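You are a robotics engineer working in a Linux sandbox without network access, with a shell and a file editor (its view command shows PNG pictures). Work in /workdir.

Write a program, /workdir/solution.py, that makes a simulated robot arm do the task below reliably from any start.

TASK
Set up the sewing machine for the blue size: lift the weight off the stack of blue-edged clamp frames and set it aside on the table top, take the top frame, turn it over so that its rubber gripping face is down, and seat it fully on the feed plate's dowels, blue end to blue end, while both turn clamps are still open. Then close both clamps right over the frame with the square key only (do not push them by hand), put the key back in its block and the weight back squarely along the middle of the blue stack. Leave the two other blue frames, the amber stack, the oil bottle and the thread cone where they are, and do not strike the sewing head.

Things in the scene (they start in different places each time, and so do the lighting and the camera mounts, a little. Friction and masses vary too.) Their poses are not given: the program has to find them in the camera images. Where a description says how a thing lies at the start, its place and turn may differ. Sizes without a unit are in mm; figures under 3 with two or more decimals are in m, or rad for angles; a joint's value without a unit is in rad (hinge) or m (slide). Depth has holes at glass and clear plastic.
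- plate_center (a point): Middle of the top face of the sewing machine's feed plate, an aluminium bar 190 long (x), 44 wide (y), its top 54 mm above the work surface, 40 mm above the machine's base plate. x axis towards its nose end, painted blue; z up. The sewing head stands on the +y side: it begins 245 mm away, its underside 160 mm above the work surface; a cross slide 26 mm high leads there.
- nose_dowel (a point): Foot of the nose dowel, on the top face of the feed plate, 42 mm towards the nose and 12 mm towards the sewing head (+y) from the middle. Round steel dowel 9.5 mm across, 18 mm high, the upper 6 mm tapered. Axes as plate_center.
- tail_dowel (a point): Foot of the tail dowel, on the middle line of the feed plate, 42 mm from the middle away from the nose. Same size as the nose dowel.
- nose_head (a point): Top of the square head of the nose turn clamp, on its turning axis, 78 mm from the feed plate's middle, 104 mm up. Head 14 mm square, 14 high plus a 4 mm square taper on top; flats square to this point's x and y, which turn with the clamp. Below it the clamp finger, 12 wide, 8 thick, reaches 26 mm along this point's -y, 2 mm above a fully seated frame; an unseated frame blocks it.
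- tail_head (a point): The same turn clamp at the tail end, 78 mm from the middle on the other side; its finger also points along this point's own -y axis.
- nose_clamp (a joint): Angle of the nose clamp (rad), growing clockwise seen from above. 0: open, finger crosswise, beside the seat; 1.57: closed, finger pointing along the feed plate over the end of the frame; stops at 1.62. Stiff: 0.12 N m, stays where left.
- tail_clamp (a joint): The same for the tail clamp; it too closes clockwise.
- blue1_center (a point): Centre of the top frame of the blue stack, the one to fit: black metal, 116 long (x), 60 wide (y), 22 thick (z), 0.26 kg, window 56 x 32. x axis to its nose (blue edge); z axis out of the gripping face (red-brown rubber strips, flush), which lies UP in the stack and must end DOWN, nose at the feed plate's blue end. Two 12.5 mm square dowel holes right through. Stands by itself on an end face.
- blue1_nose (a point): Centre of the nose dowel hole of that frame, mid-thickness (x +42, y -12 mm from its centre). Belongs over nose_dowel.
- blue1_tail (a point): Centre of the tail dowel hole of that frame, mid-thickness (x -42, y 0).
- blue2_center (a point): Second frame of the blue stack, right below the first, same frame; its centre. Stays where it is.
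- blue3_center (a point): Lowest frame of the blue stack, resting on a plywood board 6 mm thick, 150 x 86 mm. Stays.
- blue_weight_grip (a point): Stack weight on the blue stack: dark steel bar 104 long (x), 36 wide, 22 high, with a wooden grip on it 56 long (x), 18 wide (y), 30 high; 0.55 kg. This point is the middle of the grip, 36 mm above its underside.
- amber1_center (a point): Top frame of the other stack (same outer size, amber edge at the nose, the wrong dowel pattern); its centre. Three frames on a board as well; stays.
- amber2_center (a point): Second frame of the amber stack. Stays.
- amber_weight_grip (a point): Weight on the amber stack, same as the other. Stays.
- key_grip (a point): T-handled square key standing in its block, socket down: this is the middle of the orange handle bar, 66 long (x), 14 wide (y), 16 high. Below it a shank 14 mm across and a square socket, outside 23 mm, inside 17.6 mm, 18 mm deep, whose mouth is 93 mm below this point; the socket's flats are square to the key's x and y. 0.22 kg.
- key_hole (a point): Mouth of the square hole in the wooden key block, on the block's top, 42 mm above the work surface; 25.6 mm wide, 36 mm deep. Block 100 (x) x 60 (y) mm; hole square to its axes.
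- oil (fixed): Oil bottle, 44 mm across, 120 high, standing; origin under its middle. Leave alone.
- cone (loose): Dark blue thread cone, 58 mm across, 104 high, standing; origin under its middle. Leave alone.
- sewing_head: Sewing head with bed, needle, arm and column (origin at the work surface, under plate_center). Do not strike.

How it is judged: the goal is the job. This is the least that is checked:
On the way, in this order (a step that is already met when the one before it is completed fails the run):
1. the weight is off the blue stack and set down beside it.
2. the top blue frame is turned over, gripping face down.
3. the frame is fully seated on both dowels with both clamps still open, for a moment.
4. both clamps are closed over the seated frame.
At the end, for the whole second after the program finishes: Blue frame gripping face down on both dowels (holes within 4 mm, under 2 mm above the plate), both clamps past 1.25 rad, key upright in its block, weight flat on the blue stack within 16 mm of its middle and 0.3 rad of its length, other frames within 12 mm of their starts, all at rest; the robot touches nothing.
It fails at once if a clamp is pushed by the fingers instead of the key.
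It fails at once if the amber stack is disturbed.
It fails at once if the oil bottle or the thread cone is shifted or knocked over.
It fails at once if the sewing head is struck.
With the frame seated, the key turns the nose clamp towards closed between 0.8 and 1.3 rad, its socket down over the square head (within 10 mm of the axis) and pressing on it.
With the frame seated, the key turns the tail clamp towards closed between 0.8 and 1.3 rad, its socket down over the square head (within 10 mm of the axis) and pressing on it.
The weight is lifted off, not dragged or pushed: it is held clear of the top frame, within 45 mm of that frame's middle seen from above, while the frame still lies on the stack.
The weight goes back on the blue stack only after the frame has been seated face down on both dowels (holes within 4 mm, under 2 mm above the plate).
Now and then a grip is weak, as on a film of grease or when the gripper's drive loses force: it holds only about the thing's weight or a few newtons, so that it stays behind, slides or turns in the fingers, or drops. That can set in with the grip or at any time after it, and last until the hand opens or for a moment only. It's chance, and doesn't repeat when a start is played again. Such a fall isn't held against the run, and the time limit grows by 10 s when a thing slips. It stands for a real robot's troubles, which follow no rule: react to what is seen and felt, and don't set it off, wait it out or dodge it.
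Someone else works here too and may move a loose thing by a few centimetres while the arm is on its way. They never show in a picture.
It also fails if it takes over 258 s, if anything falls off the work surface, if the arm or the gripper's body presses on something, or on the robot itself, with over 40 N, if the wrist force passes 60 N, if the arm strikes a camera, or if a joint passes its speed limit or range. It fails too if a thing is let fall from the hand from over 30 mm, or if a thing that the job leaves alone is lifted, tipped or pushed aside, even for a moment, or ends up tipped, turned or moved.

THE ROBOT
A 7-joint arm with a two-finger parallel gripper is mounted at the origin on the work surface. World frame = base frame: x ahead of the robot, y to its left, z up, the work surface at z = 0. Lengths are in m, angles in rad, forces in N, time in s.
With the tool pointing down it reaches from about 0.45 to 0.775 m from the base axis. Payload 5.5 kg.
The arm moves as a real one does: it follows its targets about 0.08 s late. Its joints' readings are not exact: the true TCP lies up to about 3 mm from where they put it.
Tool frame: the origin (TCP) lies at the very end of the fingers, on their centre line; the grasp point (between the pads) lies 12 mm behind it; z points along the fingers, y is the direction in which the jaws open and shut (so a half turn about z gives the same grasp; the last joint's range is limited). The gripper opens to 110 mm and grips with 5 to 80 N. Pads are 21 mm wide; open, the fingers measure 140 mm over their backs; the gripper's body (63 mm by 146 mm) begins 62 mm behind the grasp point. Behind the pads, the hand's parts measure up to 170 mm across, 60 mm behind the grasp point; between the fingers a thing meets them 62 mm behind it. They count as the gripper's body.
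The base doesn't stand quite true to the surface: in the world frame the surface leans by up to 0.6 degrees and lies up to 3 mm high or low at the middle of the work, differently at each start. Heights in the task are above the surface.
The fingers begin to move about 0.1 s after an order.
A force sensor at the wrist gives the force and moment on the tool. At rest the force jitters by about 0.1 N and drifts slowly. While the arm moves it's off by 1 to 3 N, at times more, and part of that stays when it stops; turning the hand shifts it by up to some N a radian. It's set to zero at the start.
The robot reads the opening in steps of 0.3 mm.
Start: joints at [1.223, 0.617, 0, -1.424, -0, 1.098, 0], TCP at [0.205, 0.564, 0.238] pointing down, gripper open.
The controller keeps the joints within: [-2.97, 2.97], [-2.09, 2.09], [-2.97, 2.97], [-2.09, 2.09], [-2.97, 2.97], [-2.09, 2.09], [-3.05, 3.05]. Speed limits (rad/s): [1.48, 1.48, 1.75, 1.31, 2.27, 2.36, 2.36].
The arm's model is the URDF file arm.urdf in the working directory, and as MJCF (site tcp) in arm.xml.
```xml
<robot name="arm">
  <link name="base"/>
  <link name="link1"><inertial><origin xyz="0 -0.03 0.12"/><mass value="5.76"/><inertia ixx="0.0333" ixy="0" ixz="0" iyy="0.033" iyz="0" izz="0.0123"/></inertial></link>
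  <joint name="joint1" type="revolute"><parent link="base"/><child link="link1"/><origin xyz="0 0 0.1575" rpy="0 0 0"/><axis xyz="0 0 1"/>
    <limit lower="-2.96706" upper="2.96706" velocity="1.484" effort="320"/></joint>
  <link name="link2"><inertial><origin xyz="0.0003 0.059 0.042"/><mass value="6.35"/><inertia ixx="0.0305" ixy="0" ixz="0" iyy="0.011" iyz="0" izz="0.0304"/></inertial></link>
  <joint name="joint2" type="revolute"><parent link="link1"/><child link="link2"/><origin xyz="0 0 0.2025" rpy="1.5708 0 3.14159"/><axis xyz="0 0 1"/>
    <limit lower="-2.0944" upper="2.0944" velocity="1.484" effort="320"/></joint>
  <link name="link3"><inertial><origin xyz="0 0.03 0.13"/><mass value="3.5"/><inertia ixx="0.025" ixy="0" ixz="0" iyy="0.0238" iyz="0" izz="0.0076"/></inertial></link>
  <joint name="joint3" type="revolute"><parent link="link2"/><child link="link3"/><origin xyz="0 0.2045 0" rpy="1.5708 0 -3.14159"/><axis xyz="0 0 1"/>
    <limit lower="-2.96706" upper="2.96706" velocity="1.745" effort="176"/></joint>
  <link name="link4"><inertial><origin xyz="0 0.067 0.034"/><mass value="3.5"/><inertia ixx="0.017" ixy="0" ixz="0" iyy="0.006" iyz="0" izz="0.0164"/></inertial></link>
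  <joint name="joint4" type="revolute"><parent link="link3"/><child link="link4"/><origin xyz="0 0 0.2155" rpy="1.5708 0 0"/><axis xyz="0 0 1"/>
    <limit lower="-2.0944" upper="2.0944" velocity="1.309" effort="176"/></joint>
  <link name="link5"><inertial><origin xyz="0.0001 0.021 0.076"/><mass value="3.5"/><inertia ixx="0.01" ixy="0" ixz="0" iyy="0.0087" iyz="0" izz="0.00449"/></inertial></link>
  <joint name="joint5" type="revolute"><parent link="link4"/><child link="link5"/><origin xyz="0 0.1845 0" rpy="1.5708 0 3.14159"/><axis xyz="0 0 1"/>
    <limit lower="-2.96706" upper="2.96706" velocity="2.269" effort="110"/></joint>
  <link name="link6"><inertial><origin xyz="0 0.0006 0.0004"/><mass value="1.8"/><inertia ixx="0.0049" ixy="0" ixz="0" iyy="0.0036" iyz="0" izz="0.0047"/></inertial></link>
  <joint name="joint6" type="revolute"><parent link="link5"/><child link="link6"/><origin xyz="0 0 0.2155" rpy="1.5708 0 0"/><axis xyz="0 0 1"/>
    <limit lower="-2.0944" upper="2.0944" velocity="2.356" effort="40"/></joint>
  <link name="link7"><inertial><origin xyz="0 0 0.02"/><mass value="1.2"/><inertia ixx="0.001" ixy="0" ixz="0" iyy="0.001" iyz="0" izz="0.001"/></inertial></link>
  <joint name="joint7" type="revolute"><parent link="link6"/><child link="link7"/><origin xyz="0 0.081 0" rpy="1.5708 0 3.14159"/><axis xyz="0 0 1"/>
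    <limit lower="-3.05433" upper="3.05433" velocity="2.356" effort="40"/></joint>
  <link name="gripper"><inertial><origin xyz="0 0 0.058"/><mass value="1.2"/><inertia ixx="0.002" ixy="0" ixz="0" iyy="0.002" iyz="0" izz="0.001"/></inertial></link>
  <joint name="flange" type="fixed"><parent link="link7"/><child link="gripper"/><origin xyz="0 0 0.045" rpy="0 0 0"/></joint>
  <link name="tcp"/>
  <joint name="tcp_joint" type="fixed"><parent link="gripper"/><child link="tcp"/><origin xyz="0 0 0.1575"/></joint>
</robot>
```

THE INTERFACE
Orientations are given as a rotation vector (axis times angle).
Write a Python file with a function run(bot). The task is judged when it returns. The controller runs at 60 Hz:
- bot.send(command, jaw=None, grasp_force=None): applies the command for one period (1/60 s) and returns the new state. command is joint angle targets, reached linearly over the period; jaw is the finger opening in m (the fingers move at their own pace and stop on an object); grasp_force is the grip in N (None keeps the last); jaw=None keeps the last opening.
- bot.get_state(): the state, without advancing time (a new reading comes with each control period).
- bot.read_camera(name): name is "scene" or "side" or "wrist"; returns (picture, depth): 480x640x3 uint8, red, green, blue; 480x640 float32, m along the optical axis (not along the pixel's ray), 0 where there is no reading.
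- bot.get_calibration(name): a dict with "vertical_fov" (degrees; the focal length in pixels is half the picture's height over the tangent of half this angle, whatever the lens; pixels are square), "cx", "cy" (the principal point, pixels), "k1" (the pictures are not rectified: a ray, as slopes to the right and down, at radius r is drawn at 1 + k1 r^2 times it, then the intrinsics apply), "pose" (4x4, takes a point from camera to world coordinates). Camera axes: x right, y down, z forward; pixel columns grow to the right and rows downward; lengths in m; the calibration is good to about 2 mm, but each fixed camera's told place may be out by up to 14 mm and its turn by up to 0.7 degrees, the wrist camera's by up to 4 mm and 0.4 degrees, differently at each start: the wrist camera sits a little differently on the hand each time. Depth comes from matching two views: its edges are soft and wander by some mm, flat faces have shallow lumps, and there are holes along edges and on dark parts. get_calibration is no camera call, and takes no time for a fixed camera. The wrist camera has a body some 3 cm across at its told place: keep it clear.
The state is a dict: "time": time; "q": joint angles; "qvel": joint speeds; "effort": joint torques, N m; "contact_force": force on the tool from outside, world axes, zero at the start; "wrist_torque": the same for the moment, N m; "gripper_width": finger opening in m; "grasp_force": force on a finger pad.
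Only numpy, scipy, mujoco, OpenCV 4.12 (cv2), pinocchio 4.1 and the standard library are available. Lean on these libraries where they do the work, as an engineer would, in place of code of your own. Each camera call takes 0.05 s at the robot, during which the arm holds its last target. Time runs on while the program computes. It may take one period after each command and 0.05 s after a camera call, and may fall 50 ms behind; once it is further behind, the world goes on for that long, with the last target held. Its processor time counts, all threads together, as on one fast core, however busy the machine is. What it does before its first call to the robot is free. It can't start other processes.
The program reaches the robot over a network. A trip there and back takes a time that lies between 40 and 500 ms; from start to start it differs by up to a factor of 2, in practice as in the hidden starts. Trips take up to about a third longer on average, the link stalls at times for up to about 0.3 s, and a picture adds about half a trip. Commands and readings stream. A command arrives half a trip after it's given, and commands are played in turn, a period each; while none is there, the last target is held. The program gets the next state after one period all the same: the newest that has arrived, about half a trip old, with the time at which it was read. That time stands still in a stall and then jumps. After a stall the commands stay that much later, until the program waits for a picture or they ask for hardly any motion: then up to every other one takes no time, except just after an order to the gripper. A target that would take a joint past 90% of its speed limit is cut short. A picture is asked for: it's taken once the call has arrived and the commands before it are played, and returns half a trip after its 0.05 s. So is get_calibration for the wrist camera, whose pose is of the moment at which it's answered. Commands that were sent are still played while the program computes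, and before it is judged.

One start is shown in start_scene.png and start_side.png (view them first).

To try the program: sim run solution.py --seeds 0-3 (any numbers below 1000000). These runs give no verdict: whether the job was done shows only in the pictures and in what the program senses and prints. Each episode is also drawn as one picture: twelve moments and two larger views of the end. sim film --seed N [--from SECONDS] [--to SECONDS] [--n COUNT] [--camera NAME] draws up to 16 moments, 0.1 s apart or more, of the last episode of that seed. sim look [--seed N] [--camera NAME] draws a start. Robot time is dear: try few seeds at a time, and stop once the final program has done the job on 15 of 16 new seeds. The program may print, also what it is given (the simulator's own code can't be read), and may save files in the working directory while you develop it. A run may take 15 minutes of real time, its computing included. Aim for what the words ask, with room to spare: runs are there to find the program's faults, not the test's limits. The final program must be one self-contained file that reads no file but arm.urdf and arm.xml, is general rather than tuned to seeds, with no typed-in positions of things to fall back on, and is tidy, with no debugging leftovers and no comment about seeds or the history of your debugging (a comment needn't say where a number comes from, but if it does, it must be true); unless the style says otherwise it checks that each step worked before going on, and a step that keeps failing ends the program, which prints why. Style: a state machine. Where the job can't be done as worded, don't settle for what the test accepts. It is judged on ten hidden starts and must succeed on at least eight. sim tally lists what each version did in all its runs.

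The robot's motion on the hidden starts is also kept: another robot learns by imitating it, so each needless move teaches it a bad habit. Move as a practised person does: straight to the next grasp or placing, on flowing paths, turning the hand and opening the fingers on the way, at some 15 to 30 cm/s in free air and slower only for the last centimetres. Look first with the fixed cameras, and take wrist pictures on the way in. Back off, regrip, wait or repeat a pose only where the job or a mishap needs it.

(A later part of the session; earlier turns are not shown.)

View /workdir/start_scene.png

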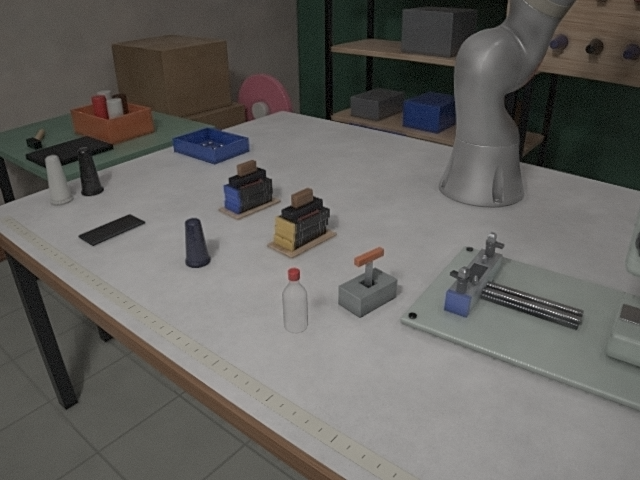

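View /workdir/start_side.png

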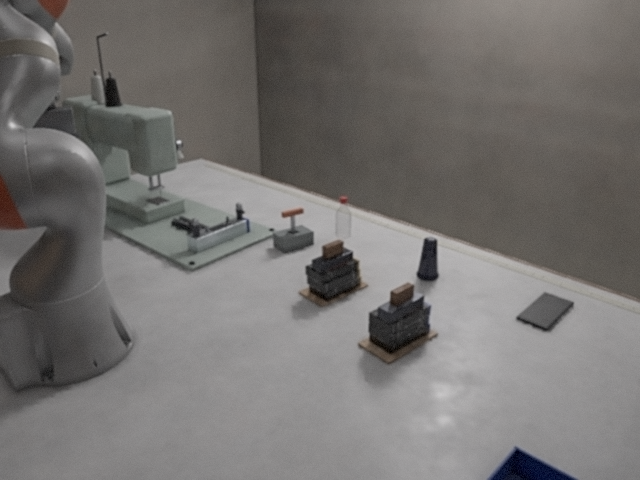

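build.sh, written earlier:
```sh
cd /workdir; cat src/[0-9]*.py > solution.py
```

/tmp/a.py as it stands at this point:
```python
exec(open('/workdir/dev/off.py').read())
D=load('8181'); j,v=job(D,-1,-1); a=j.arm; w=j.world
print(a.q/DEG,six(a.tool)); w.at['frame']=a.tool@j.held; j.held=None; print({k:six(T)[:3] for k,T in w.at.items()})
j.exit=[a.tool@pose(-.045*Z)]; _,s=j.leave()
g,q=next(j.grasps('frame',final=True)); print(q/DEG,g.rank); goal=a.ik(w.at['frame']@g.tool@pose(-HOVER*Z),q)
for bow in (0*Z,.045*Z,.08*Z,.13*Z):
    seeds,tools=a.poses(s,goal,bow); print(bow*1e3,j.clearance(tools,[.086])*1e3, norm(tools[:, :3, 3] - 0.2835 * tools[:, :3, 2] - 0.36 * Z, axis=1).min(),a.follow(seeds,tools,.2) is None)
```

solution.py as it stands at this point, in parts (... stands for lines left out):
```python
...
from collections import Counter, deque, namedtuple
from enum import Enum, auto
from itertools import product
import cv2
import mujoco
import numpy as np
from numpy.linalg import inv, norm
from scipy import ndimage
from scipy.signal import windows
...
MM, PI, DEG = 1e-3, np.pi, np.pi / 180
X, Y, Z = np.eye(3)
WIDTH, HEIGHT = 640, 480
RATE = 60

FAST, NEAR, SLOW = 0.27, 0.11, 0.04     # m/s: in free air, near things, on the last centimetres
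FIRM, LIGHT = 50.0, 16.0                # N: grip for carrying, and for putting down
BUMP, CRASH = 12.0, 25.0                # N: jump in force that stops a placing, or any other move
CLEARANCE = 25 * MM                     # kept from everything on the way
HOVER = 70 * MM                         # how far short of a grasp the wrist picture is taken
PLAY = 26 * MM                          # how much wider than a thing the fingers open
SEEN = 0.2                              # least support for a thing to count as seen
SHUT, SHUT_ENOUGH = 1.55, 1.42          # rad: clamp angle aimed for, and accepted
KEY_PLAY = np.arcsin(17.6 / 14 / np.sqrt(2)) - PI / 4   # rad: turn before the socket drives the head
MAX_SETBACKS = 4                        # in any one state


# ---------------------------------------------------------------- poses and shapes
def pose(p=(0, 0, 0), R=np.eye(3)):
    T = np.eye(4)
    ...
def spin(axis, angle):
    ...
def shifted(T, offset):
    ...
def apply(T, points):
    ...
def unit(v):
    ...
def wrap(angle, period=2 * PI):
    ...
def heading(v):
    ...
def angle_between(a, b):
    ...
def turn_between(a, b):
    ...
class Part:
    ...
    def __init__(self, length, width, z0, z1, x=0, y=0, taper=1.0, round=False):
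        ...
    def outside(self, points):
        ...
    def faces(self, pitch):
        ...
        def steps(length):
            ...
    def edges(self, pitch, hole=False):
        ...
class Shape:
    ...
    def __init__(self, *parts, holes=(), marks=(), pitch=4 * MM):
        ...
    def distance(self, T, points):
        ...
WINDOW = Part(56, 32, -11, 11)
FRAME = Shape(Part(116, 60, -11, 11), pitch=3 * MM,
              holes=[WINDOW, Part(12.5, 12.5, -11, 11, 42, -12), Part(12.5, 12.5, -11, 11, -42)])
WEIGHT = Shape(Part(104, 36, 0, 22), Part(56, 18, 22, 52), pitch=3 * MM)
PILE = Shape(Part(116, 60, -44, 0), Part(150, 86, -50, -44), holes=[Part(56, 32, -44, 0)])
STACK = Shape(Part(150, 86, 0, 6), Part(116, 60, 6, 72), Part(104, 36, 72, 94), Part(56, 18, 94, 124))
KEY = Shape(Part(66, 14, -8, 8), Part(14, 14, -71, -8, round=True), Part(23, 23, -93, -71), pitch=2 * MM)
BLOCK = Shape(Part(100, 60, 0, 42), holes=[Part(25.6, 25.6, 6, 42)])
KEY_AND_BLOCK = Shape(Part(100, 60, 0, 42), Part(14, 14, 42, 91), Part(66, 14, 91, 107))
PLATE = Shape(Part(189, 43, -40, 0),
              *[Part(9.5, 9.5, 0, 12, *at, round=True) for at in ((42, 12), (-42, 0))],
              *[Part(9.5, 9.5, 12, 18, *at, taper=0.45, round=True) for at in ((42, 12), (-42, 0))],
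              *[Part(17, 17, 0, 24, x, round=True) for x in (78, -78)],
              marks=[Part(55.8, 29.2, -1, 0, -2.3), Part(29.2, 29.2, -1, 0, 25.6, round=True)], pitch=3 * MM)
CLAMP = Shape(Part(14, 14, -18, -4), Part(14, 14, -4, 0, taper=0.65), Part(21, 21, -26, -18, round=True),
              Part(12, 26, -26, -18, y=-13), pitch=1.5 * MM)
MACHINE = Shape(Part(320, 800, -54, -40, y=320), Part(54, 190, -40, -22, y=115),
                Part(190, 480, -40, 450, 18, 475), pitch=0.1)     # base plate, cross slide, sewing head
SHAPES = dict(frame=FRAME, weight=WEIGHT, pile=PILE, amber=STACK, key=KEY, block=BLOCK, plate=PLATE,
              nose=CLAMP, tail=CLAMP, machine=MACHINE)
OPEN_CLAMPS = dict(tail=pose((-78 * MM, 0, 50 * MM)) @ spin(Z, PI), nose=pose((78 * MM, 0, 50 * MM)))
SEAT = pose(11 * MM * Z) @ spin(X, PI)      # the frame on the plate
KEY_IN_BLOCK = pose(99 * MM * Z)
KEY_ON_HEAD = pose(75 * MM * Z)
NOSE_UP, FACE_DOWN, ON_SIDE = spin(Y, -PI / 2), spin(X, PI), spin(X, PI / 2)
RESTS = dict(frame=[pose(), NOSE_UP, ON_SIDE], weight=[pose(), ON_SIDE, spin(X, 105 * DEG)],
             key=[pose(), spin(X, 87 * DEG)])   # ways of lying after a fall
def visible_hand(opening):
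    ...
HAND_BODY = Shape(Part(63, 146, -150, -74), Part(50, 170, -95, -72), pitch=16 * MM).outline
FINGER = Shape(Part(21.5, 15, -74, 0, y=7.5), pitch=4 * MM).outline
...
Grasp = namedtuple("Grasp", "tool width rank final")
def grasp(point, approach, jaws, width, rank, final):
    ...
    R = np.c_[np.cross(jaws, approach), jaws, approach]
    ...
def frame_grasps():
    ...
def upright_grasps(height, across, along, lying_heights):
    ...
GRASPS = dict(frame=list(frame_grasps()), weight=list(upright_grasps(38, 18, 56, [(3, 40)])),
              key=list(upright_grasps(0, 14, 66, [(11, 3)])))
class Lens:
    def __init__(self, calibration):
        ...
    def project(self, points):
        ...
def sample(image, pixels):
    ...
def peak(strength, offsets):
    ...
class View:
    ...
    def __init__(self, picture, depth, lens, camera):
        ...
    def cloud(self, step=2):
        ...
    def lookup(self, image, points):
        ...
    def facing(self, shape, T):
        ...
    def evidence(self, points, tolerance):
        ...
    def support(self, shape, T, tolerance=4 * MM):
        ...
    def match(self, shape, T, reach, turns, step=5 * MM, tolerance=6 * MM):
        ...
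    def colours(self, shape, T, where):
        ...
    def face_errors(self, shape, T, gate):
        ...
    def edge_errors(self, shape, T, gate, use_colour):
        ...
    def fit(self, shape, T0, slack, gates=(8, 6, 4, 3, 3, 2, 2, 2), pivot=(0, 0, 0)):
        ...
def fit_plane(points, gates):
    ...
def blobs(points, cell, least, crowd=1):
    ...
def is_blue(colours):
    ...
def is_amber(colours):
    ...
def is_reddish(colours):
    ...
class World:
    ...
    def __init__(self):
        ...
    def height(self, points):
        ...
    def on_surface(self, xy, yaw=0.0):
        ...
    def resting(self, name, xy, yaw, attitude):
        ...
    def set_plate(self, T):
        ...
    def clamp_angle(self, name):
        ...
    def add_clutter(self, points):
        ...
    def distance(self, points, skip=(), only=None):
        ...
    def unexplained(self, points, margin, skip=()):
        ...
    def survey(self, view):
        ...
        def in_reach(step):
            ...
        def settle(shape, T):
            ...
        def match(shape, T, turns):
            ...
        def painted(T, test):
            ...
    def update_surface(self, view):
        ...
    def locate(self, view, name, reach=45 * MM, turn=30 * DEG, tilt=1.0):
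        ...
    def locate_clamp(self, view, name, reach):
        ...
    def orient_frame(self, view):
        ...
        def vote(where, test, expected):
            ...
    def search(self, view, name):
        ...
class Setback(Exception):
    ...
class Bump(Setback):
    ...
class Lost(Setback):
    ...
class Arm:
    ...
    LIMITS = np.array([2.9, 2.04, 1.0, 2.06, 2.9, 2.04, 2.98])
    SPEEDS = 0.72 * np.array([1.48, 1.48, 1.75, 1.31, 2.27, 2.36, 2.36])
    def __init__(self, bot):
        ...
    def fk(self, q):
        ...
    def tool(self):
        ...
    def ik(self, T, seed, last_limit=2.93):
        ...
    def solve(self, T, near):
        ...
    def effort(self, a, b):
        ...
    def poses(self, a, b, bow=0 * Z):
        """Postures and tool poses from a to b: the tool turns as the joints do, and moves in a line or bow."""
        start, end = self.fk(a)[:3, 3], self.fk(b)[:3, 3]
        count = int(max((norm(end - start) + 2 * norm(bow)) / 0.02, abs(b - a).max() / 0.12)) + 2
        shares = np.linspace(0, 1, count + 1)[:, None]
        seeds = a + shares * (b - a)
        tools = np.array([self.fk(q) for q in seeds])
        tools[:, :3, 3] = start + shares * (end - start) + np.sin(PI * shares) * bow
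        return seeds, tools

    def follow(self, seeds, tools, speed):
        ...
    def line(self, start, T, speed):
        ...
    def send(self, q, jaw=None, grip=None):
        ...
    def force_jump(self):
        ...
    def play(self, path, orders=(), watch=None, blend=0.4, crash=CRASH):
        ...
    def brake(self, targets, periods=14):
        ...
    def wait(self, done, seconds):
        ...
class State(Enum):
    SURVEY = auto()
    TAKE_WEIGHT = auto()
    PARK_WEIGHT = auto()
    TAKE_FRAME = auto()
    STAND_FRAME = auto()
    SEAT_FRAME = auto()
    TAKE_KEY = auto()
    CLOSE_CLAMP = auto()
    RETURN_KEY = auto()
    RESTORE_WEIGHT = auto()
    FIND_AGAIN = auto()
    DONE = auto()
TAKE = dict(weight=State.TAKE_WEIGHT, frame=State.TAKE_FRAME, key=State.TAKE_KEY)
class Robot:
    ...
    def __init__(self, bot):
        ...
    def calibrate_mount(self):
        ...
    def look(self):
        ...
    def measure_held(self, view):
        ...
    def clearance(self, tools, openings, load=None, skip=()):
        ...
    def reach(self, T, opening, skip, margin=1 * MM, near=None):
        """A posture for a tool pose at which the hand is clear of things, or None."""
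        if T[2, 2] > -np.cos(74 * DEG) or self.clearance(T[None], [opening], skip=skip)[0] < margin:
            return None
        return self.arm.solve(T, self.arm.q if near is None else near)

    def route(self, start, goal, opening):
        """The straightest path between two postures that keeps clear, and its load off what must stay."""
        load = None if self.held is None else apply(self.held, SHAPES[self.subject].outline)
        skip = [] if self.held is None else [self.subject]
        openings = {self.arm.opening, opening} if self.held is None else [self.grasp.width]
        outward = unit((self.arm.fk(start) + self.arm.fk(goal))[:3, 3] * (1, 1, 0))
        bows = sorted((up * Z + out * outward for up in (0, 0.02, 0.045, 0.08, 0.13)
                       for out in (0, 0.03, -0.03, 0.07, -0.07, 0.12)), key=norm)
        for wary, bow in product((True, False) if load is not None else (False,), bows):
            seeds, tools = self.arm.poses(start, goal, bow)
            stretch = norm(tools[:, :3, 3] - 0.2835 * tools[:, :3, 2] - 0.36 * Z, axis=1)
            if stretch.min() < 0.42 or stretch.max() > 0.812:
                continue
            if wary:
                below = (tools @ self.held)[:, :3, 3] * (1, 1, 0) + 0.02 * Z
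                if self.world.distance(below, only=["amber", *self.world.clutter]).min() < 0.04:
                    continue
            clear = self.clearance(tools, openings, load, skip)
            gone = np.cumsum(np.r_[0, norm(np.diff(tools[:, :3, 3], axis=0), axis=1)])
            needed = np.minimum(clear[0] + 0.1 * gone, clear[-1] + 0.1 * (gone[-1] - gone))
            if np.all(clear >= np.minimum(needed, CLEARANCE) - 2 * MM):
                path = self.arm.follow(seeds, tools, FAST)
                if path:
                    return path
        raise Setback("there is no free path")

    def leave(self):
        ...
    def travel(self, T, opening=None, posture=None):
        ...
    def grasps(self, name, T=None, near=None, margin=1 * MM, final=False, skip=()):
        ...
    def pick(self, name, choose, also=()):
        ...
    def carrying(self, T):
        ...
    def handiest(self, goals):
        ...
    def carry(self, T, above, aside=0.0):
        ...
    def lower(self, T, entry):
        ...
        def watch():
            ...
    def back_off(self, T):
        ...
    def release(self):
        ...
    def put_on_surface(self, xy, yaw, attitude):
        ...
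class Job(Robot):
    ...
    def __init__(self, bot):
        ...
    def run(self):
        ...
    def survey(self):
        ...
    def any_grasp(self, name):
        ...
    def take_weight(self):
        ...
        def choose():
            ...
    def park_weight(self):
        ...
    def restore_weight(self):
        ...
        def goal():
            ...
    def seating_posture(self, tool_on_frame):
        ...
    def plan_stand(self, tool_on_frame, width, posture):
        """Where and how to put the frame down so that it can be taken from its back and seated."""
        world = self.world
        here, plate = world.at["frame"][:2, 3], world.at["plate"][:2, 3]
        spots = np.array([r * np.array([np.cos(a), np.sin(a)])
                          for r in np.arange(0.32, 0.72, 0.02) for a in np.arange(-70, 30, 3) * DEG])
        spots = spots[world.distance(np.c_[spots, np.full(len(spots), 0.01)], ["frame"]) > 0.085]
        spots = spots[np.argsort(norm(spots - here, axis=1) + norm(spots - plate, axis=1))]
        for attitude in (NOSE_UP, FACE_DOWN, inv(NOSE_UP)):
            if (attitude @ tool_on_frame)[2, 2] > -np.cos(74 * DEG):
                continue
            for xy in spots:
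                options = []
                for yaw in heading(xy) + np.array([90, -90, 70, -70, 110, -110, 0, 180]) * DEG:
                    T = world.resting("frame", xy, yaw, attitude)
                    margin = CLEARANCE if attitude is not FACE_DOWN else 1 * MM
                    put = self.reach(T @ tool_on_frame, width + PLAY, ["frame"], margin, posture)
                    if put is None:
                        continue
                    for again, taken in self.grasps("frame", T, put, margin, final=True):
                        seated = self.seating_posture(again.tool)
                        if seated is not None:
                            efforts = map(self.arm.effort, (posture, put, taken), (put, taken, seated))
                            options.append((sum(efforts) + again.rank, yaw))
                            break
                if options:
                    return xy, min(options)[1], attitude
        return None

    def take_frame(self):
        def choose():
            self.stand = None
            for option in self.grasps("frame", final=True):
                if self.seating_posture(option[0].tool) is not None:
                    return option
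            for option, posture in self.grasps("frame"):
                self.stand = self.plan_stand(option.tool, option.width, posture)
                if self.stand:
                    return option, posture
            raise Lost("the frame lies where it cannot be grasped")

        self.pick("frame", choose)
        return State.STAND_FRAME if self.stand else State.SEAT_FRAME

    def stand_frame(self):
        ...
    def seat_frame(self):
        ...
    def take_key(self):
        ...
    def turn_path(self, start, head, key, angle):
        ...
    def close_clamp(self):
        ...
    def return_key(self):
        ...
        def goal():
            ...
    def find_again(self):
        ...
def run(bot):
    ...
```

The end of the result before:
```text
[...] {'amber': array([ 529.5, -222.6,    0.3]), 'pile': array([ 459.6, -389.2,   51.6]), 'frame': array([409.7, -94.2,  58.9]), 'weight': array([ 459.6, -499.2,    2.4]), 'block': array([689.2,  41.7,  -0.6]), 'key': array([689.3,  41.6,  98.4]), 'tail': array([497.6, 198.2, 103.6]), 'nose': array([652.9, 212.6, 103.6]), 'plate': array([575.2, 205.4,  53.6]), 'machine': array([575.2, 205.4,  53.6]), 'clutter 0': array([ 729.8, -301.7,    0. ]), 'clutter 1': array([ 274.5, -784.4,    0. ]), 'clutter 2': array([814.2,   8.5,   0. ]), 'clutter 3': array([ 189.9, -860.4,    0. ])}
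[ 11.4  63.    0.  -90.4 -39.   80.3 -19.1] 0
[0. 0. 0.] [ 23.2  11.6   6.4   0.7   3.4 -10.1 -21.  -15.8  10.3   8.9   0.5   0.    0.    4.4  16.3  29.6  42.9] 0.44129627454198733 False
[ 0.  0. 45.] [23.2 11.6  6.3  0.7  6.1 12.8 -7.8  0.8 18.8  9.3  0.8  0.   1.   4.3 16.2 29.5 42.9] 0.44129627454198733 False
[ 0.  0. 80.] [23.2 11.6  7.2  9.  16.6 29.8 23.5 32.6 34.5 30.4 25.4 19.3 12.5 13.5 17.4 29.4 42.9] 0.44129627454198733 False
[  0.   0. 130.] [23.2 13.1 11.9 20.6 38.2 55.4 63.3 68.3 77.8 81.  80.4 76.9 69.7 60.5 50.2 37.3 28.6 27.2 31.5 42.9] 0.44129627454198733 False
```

```bash
cd /workdir; python3 - <<'E'
exec(open('/workdir/dev/ed.py').read())
between('50','        count = int(max(','        return seeds, tools','''        count = int(max((norm(end - start) + 2 * norm(bow)) / 0.02, abs(b - a).max() / 0.12)) + 2
        phase = np.linspace(0, PI, count + 1)[:, None]
        shares = (1 - np.cos(phase)) / 2
        seeds = a + shares * (b - a)
        tools = np.array([self.fk(q) for q in seeds])
        tools[:, :3, 3] = (start + shares * (end - start) + np.sin(phase) * bow * Z
                           + np.sin(PI * shares) * bow * (1, 1, 0))
''')
between('60','        spots = spots[world.distance','    def take_frame','''        spots = spots[world.distance(np.c_[spots, np.full(len(spots), 0.01)], ["frame"]) > 0.085]
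        spots = spots[np.argsort(norm(spots - here, axis=1) + norm(spots - plate, axis=1))]
        yaws = heading(spots.T)[:, None] + np.array([90, -90, 70, -70, 110, -110]) * DEG
        lanes = spots[:, None, None] + (np.dstack([np.cos(yaws), np.sin(yaws)])[:, :, None]
                                        * np.array([-0.14, -0.07, 0.07, 0.14])[:, None])
        roomy = world.distance(np.insert(lanes, 2, 0.09, axis=3), ["frame"]).min(2) > 0.075
        for attitude in (NOSE_UP, FACE_DOWN, inv(NOSE_UP)):
            if (attitude @ tool_on_frame)[2, 2] > -np.cos(MAX_SLANT):
                continue
            margin = 1 * MM if attitude is FACE_DOWN else CLEARANCE
            for xy, turns, free in zip(spots, yaws, roomy):
                options = []
                for yaw in turns[free]:
                    T = world.resting("frame", xy, yaw, attitude)
                    put = self.reach(T @ tool_on_frame, width + PLAY, ["frame"], margin, posture)
                    for again, taken in () if put is None else self.grasps("frame", T, put, margin, final=True):
                        seated = self.seating_posture(again.tool)
                        if seated is not None:
                            efforts = map(self.arm.effort, (posture, put, taken), (put, taken, seated))
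                            options.append((sum(efforts) + again.rank, yaw))
                            break
                if options:
                    return xy, min(options)[1], attitude
        return None

''')
sub('60','T[2, 2] > -np.cos(74 * DEG) or','T[2, 2] > -np.cos(MAX_SLANT) or')
sub('00','SEEN = 0.2 ','MAX_SLANT = 74 * DEG                    # of the tool, from pointing down\nSEEN = 0.2 ')
E
bash dev/build.sh; cat > /tmp/a.py <<'E'
exec(open('/workdir/dev/off.py').read())
D=load('8181'); j,v=job(D,-1,-1); a=j.arm; w=j.world
w.at['frame']=a.tool@j.held; j.held=None
j.exit=[a.tool@pose(-.045*Z)]; _,s=j.leave()
g,q=next(j.grasps('frame',final=True)); print(q/DEG,g.rank); goal=a.ik(w.at['frame']@g.tool@pose(-HOVER*Z),q)
for bow in (.045*Z,.08*Z,.13*Z):
    seeds,tools=a.poses(s,goal,bow); print(bow*1e3,j.clearance(tools,[.086])*1e3,a.follow(seeds,tools,.2) is None)
j,v=job(D,4); import cProfile
g,q=next(j.grasps('frame')); t=time.time(); print(j.plan_stand(g.tool,.06,q)[:2],time.time()-t)
cProfile.run('j.plan_stand(g.tool,.06,q)',sort='cumtime')
E
python3 /tmp/a.py | head -30
```

```text
[ 11.4  63.    0.  -90.4 -39.   80.3 -19.1] 0
[ 0.  0. 45.] [23.2 21.2 15.7  9.2  6.2  4.1 14.1 -5.3 18.8  3.4  0.   6.4 13.6 24.8 34.6 40.8 42.9] False
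[ 0.  0. 80.] [23.2 21.3 15.7 14.7 16.4 25.4 36.3 29.  34.5 29.8 26.6 23.8 27.5 32.5 35.8 40.7 42.9] False
[  0.   0. 130.] [23.2 21.9 21.  25.2 36.4 52.6 66.4 74.4 75.4 81.3 80.4 76.6 71.4 64.7 56.6 49.9 46.3 42.6 41.3 42.9] False
(array([ 0.4, -0.1]), np.float64(0.9948376736367678)) 0.06313800811767578
         83396 function calls in 0.094 seconds

   Ordered by: cumulative time

   ncalls  tottime  percall  cumtime  percall filename:lineno(function)
        1    0.000    0.000    0.094    0.094 {built-in method builtins.exec}
        1    0.000    0.000    0.094    0.094 <string>:1(<module>)
        1    0.002    0.002    0.094    0.094 solution.py:1150(plan_stand)
      100    0.000    0.000    0.075    0.001 solution.py:881(reach)
       66    0.002    0.000    0.062    0.001 solution.py:491(distance)
     1233    0.025    0.000    0.058    0.000 solution.py:161(distance)
       64    0.002    0.000    0.057    0.001 solution.py:872(clearance)
       10    0.001    0.000    0.035    0.003 solution.py:934(grasps)
       12    0.000    0.000    0.017    0.001 solution.py:697(solve)
       16    0.004    0.000    0.016    0.001 solution.py:678(ik)
     1234    0.006    0.000    0.014    0.000 _linalg.py:557(inv)
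        2    0.000    0.000    0.011    0.006 solution.py:1147(seating_posture)
     3473    0.001    0.000    0.008    0.000 einsumfunc.py:1057(einsum)
     1257    0.007    0.000    0.007    0.000 solution.py:59(apply)
     3473    0.006    0.000    0.006    0.000 {built-in method numpy._core._multiarray_umath.c_einsum}
       24    0.000    0.000    0.005    0.000 solution.py:469(resting)
       24    0.000    0.000    0.005    0.000 solution.py:465(on_surface)
       36    0.000    0.000    0.004    0.000 solution.py:79(turn_between)
      255    0.003    0.000    0.004    0.000 _index_tricks_impl.py:344(__getitem__)
     1422    0.002    0.000    0.003    0.000 _linalg.py:207(_commonType)
Exception ignored on flushing sys.stdout:
BrokenPipeError: [Errno 32] Broken pipe
```

```bash
cd /workdir; python3 - <<'E'
exec(open('/workdir/dev/ed.py').read())
sub('60','np.minimum(clear[0] + 0.1 * gone, clear[-1] + 0.1 * (gone[-1] - gone))','np.minimum(0.6 * clear[0] + 0.1 * gone, 0.6 * clear[-1] + 0.1 * (gone[-1] - gone))')
sub('60','(0, 0.02, 0.045, 0.08, 0.13)','(0, 0.02, 0.045, 0.07, 0.1, 0.14)')
E
bash dev/build.sh; wc -l src/* solution.py; sim run dev/rec.py --seeds 1; cat data/r_8181.txt
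```

```text
    40 src/00_head.py
   130 src/10_geom.py
    76 src/20_models.py
   204 src/30_vision.py
   188 src/40_world.py
   164 src/50_arm.py
   517 src/60_job.py
  1319 solution.py
  2638 total
seed 1: ran (54.83 s, 0.99 s of it while the program computed)
  peaks (forces smoothed over 0.04 s; joint_speed as a share of its limit): {'wrist_N': 15.45, 'joint_speed': 0.72}
  printed:
    The frame is seated and clamped; key and weight are back.
    tag 8181
seed 1 drawn, picture: /workdir/pics/film_13_1.png
1 run
   0.0 == SURVEY
   0.0 == TAKE_WEIGHT
   5.1   locate frame True [-9.1  6.2  1.3 -0.1  0.5  2.3] sup 0.43 40ms 
   5.1   locate pile False [-0.  0. -0.  0.  0.  0.] sup -0.05 44ms 
   5.1   locate amber True [-8.6  5.7 -0.6 -0.4  0.5  0.6] sup 0.50 48ms 
   5.1   locate weight True [-6.3  6.3  0.8 -0.6  1.3 -3. ] sup 0.68 44ms 
   6.9 == PARK_WEIGHT
   8.4   held [ 1.5  0.1  0.2 -0.1 -1.3  0. ] sup 0.57 16ms
   9.4   lower dF max [0.8 0.9 3.4] end [-0.  -0.  -0.4]
   9.7 == TAKE_FRAME
   9.7    plan_stand 108ms
  11.2   locate frame True [-0.3  0.7 -0.4  0.1 -0.1 -0. ] sup 0.95 84ms 
  12.9 == STAND_FRAME
  15.2   held [-6.   0.1  0.3 -0.   4.   0.1] sup 0.62 16ms
  16.3   lower dF max [0.6 0.8 2. ] end [-0.   0.1 -0.3]
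  16.6 == TAKE_FRAME
  19.1   locate frame True [-1.1 -1.  -1.8 -0.  -0.5 -0.2] sup 0.93 68ms 
  20.7 == SEAT_FRAME
  23.1   held [ 0.8 -0.   0.5 -0.  -0.3  0. ] sup 0.61 12ms
  23.1   locate plate True [-7.2  8.7  1.2 -0.  -0.1  0.5] sup 0.49 24ms 
  24.9   lower dF max [0.9 4.6 1.2] end [-0.   2.2 -0.9]
  25.2   locate frame True [ 0.   0.   1.5  0.3 -0.3 -0.1] sup 0.63 24ms 
  25.2 == TAKE_KEY
  27.2   locate block True [-8.1  5.  -0.   0.   0.1  1.9] sup 0.80 57ms 
  27.2   locate key True [-7.8  5.3 -0.2 -0.6  0.5  0.6] sup 0.34 52ms 
  29.0 == CLOSE_CLAMP
  31.0   held [-0.5  0.4  0.4  0.1  0.1 -0. ] sup 0.39 24ms
  31.0   locate tail True [-0.2 -0.2  0.3 -0.   0.  -9.7] sup 0.49 32ms ang 0.17
  32.5   lower dF max [0.9 1.8 0.8] end [ 0.3 -0.1 -0.1]
  34.3   held [-0.3 -0.1  0.1 -0.2 -0.1 -0. ] sup 0.46 20ms
  34.5   locate tail True [  0.   -0.1  -0.6   0.    0.  -73.2] sup 0.22 10ms ang 1.45
  34.5 == CLOSE_CLAMP
  36.3   held [ 0.4 -0.2 -0.1 -0.   0.1 -0.1] sup 0.42 24ms
  36.3   locate nose True [ 1.  -1.  -0.7  0.1 -0.   6.9] sup 0.48 28ms ang -0.12
  37.8   lower dF max [0.9 2.  1.3] end [ 0.7 -0.1 -0.6]
  39.8   held [-0.1  0.2  0.   0.1  0.2  0. ] sup 0.49 24ms
  40.2   locate nose True [ -0.   -0.   -0.3  -0.   -0.  -89.8] sup 0.19 17ms ang 1.45
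  40.2 == RETURN_KEY
  41.9   held [ 0.1  0.  -0.   0.  -0.3  0.1] sup 0.44 28ms
  41.9   locate block True [-0.1 -0.2  0.3 -0.  -0.   0.2] sup 0.80 68ms 
  43.9   lower dF max [1.7 0.9 1. ] end [-1.1 -0.4 -0.9]
  44.2   locate key True [ 0.2  0.8 -1.3  0.3 -0.4  0.3] sup 0.33 24ms 
  44.2 == TAKE_WEIGHT
  47.7   locate pile True [-8.9  4.1  0.6  0.   0.3  1. ] sup 0.58 84ms 
  47.7   locate weight True [-1.8 -0.5 -1.2 -0.2  0.9 -0.1] sup 0.74 72ms 
  49.5 == RESTORE_WEIGHT
  50.7   held [ 1.7  0.3  0.5  0.1 -1.3 -0.1] sup 0.56 20ms
  50.7   locate pile True [ 0.3  0.1  0.7 -0.3 -0.   0.1] sup 0.41 72ms 
  52.0   lower dF max [0.6 2.6 1.2] end [-0.5  0.2 -0.4]
  52.3   locate weight True [-0.6 -0.1 -0.8 -0.2  0.2 -0.1] sup 0.74 28ms
```

View /workdir/pics/film_13_1.png

```bash
cd /workdir; cat > /tmp/a.py <<'E'
exec(open('/workdir/dev/off.py').read())
D=load('8181'); print(len(D['pics'])); sheet(D,range(6,15))
L=D['log']; a=Arm(Fake(D,0))
np.set_printoptions(precision=2)
for q,j,g,s in L[::5]:
    if 31.8<s['time']<35.2 or 12.2<s['time']<15.2: print(round(s['time'],2),a.fk(s['q'])[:3,3]*1e3,round(s['q'][6],2),s['contact_force'],s['wrist_torque'],round(s['gripper_width']*1e3,1),round(s['grasp_force'],1))
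E
python3 /tmp/a.py
```

View /workdir/pics/m.png

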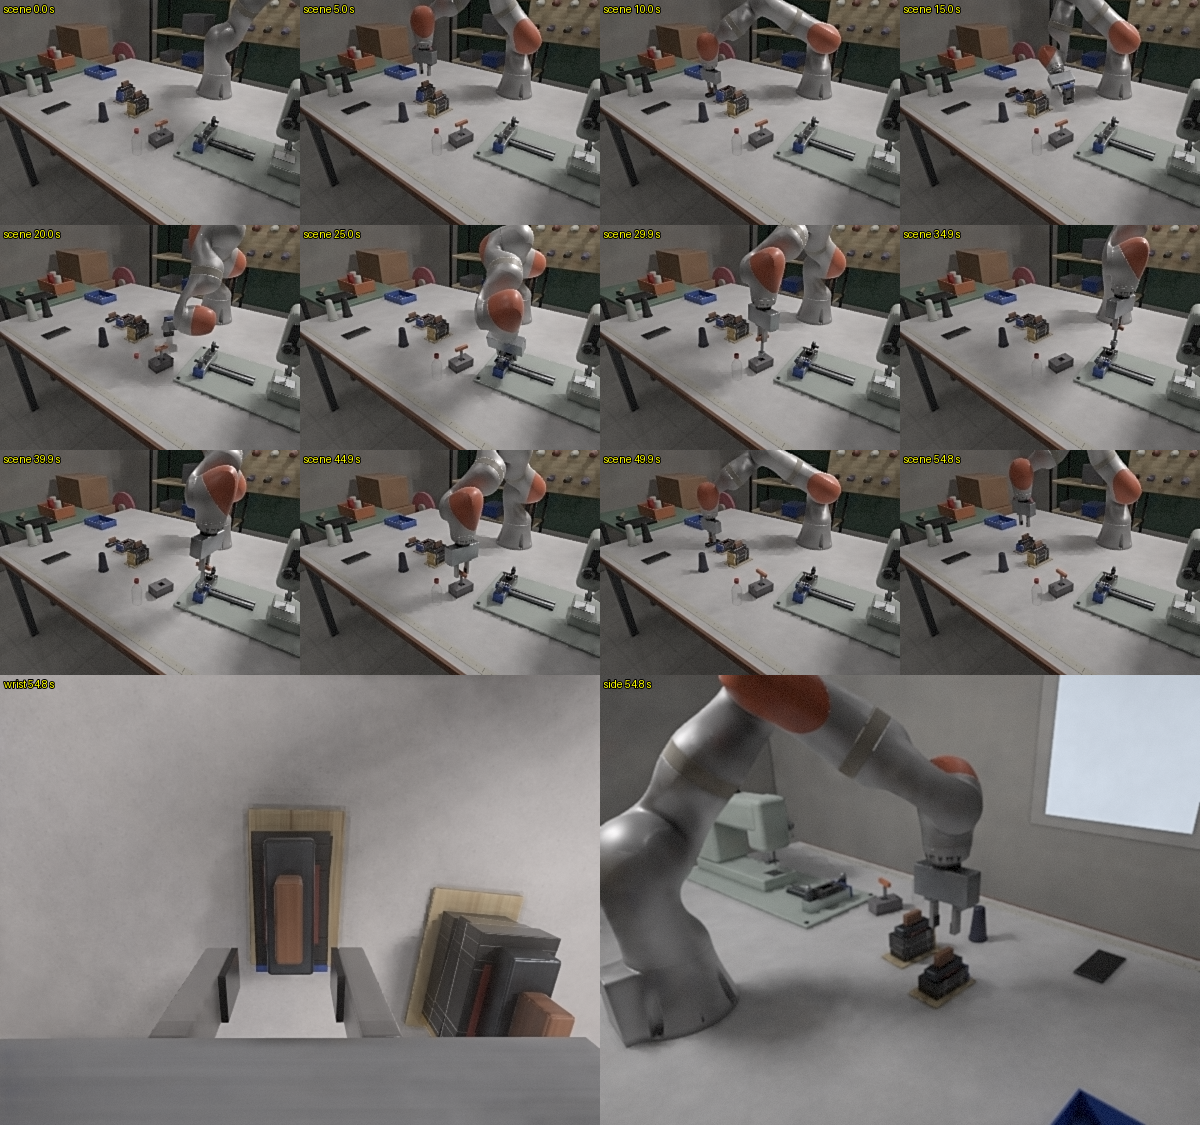

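```text
19
12.22 [ 466.77 -387.86   85.31] 2.63 [ 0.62  7.14 -0.93] [ 0.11 -0.75  0.07] 86.1 0.0
12.32 [ 462.65 -388.06   78.22] 2.64 [ 1.03  6.46 -1.79] [ 0.12 -0.75  0.08] 86.1 0.0
12.41 [ 458.6  -388.25   71.28] 2.64 [ 0.7   6.55 -1.08] [ 0.12 -0.75  0.08] 86.1 0.0
12.47 [ 455.82 -388.36   66.56] 2.64 [ 0.41  6.7  -1.94] [ 0.11 -0.74  0.08] 86.1 0.0
12.57 [ 452.89 -388.45   61.68] 2.64 [ 0.55  6.82 -1.96] [ 0.12 -0.75  0.08] 86.1 0.0
12.65 [ 451.68 -388.52   59.62] 2.64 [ 0.58  6.89 -1.71] [ 0.12 -0.75  0.08] 86.1 0.0
12.72 [ 451.4  -388.53   59.11] 2.64 [ 0.73  6.72 -1.44] [ 0.11 -0.75  0.08] 86.1 0.0
12.81 [ 451.39 -388.53   59.07] 2.64 [ 0.82  6.85 -1.33] [ 0.12 -0.75  0.08] 81.3 0.0
12.9 [ 451.39 -388.54   59.05] 2.64 [ 0.89  7.02 -1.4 ] [ 0.14 -0.75  0.06] 59.7 50.0
12.98 [ 451.4  -388.52   59.05] 2.64 [ 0.85  6.91 -1.29] [ 0.12 -0.73  0.07] 59.7 50.0
13.07 [ 451.41 -388.51   59.05] 2.64 [ 0.86  6.87 -1.23] [ 0.12 -0.72  0.07] 59.7 50.0
13.15 [ 451.39 -388.52   59.09] 2.64 [ 0.82  6.78 -4.57] [ 0.13 -1.04  0.08] 59.7 50.0
13.23 [ 451.37 -388.47   59.92] 2.64 [ 1.16  6.81 -5.11] [ 0.13 -1.06  0.08] 59.7 50.0
13.32 [ 451.35 -388.47   62.82] 2.64 [ 1.2   7.16 -5.63] [ 0.12 -1.08  0.08] 59.7 50.0
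13.39 [ 451.39 -388.5    67.58] 2.64 [ 0.79  7.03 -5.65] [ 0.12 -1.07  0.08] 59.7 50.0
13.48 [ 451.26 -388.2    75.5 ] 2.63 [ 0.87  5.97 -4.74] [ 0.1  -1.07  0.1 ] 59.7 50.0
13.57 [ 450.02 -386.01   83.29] 2.62 [ 2.1   5.54 -3.27] [ 0.   -1.08  0.12] 59.7 50.0
13.65 [ 446.05 -379.26   89.02] 2.57 [ 3.09  5.48 -3.51] [-0.08 -1.08  0.13] 59.7 50.0
13.73 [ 438.61 -366.69   91.8 ] 2.49 [ 2.22  5.65 -3.1 ] [-0.17 -1.06  0.12] 59.7 50.0
13.82 [ 428.62 -349.47   92.55] 2.38 [ 2.    4.73 -4.02] [-0.26 -0.98  0.09] 59.7 50.0
13.9 [ 417.89 -330.08   92.54] 2.26 [ 1.1   5.8  -2.65] [-0.4  -0.92  0.09] 59.7 50.0
13.98 [ 407.42 -310.06   92.41] 2.13 [-0.09  6.32 -1.7 ] [-0.58 -0.84  0.09] 59.7 50.0
14.07 [ 397.58 -289.7    92.26] 2.0 [-0.52  4.74 -1.56] [-0.75 -0.76  0.09] 59.7 50.0
14.14 [ 389.52 -271.27   92.16] 1.88 [-0.61  5.45 -1.23] [-0.89 -0.68  0.1 ] 59.7 50.0
14.22 [ 381.84 -250.96   92.11] 1.74 [-2.12  4.56  0.44] [-1.05 -0.57  0.11] 59.7 50.0
14.32 [ 375.38 -229.29   92.12] 1.59 [-2.23  4.84 -0.76] [-1.21 -0.43  0.12] 59.7 50.0
14.4 [ 371.59 -210.48   92.17] 1.45 [-2.62  4.39 -0.31] [-1.34 -0.3   0.13] 59.7 50.0
14.48 [ 369.93 -192.7    92.26] 1.31 [-3.91  4.48 -1.72] [-1.45 -0.17  0.13] 59.7 50.0
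14.57 [ 370.39 -176.04   92.38] 1.16 [-4.39  3.93 -1.73] [-1.54 -0.02  0.14] 59.7 50.0
14.66 [ 373.29 -158.96   92.54] 1.01 [-3.86  3.01 -1.08] [-1.62  0.14  0.14] 59.7 50.0
14.73 [ 377.38 -145.91   92.7 ] 0.88 [-5.54  3.06 -1.43] [-1.65  0.28  0.14] 59.7 50.0
14.82 [ 383.49 -132.37   92.89] 0.74 [-5.25  2.83 -1.59] [-1.61  0.4   0.11] 60.0 24.6
14.89 [ 390.07 -120.97   93.03] 0.61 [-4.63  3.4  -0.39] [-1.48  0.46  0.1 ] 59.7 50.0
14.98 [ 398.56 -108.43   93.15] 0.46 [-5.73  3.73 -1.76] [-1.6   0.68  0.12] 59.7 50.0
15.07 [404.92 -99.72  92.98] 0.35 [-5.74  5.08 -2.13] [-1.55  0.78  0.13] 59.7 50.0
15.14 [408.56 -94.78  92.7 ] 0.28 [-5.97  5.03 -2.57] [-1.52  0.84  0.13] 59.7 50.0
31.89 [490.24 204.83 190.43] -2.64 [ 0.21  7.29 -2.42] [ 0.09 -0.    0.09] 13.8 16.0
31.97 [490.22 205.26 187.34] -2.64 [-0.05  6.79 -2.1 ] [ 0.05 -0.01  0.1 ] 13.8 16.0
32.06 [490.25 205.28 183.68] -2.63 [ 0.11  6.32 -2.06] [ 0.04 -0.    0.1 ] 13.8 16.0
32.14 [490.24 205.28 180.34] -2.63 [ 0.14  6.33 -2.31] [ 0.03 -0.    0.1 ] 13.8 16.0
32.22 [490.23 205.28 177.35] -2.63 [-0.26  6.17 -1.98] [ 0.03 -0.01  0.1 ] 13.8 16.0
32.31 [490.19 205.28 173.69] -2.63 [-0.02  6.45 -1.89] [ 0.04 -0.01  0.1 ] 13.8 16.0
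32.38 [490.16 205.27 171.15] -2.63 [ 0.17  6.8  -2.28] [ 0.04 -0.01  0.1 ] 13.8 16.0
32.46 [490.13 205.25 168.61] -2.63 [-0.09  6.57 -2.23] [ 0.04 -0.01  0.11] 13.8 16.0
32.54 [490.23 205.3  167.38] -2.63 [-0.05  5.98 13.09] [-0.07  0.1   0.1 ] 13.8 16.0
32.63 [490.45 205.41 167.32] -2.63 [-1.07  5.88 15.75] [-0.07  0.37  0.1 ] 13.8 16.0
32.73 [490.49 205.42 167.32] -2.62 [-0.92  5.73 15.76] [-0.09  0.36  0.13] 13.8 16.0
32.78 [490.47 205.41 167.32] -2.6 [-0.66  6.14 15.65] [-0.07  0.3   0.14] 13.8 16.0
32.89 [490.47 205.37 167.33] -2.5 [ 0.17  6.19 15.64] [-0.04  0.22  0.12] 13.8 16.0
32.95 [490.42 205.34 167.32] -2.42 [ 0.19  5.85 15.81] [-0.04  0.21  0.11] 13.8 16.0
33.06 [490.32 205.38 167.32] -2.27 [-0.12  6.32 14.61] [0.35 0.26 0.21] 13.8 16.0
33.12 [490.27 205.37 167.33] -2.18 [ 0.18  6.02 14.6 ] [0.3  0.24 0.26] 13.8 16.0
33.22 [490.21 205.33 167.33] -2.06 [ 0.76  5.3  14.99] [0.27 0.22 0.25] 13.8 16.0
33.3 [490.14 205.31 167.33] -1.94 [ 1.66  4.72 15.01] [0.24 0.2  0.25] 13.8 16.0
33.38 [490.05 205.31 167.32] -1.83 [ 0.84  4.16 13.97] [0.23 0.18 0.22] 13.8 16.0
33.48 [489.98 205.32 167.32] -1.7 [ 1.41  4.04 14.11] [0.23 0.18 0.23] 13.8 16.0
33.55 [489.91 205.32 167.32] -1.59 [ 0.73  4.07 14.15] [0.22 0.17 0.22] 13.8 16.0
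33.63 [489.83 205.34 167.33] -1.48 [ 1.55  2.74 15.16] [0.21 0.16 0.22] 13.8 16.0
33.72 [489.78 205.36 167.33] -1.36 [ 1.06  2.7  14.92] [0.19 0.17 0.21] 13.8 16.0
33.8 [489.71 205.39 167.33] -1.26 [ 1.05  1.97 14.31] [0.18 0.15 0.18] 13.8 16.0
33.88 [489.67 205.41 167.33] -1.19 [ 0.73  1.37 14.78] [0.16 0.15 0.17] 13.8 16.0
33.97 [489.65 205.43 167.34] -1.13 [ 1.01  1.13 14.44] [0.15 0.14 0.17] 13.8 16.0
34.06 [489.61 205.45 167.32] -1.08 [ 0.65  1.09 14.63] [0.14 0.14 0.16] 13.8 16.0
34.13 [489.6  205.46 167.33] -1.04 [ 0.47  0.83 14.42] [0.14 0.14 0.16] 13.8 16.0
34.21 [489.56 205.47 167.32] -0.99 [ 0.23  0.55 14.51] [0.12 0.14 0.16] 13.8 16.0
34.51 [489.55 205.5  167.32] -0.94 [ 0.28  0.52 14.66] [0.09 0.12 0.12] 13.8 16.0
34.59 [489.55 205.49 167.32] -0.94 [ 0.28  0.47 14.68] [0.09 0.12 0.12] 13.8 16.0
34.68 [489.54 205.5  167.33] -0.94 [ 0.17  0.52 14.72] [0.09 0.14 0.12] 13.8 50.0
34.75 [489.54 205.5  167.34] -0.94 [ 0.17  0.42 14.39] [0.09 0.14 0.1 ] 13.8 50.0
34.83 [489.53 205.47 167.38] -0.95 [ 0.54  0.64 10.49] [0.14 0.06 0.03] 13.8 50.0
34.92 [489.38 205.35 167.69] -0.99 [ 1.46  1.65 -3.97] [ 0.37 -0.23  0.02] 13.8 50.0
35.01 [489.31 205.18 169.82] -1.05 [ 0.52  1.22 -3.34] [ 0.34 -0.08  0.02] 13.8 50.0
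35.09 [489.35 205.03 174.5 ] -1.1 [ 1.37  1.19 -3.01] [ 0.18 -0.01  0.03] 13.8 50.0
35.17 [489.45 204.94 181.64] -1.13 [ 0.91  0.37 -2.81] [0.02 0.   0.02] 13.8 50.0
```

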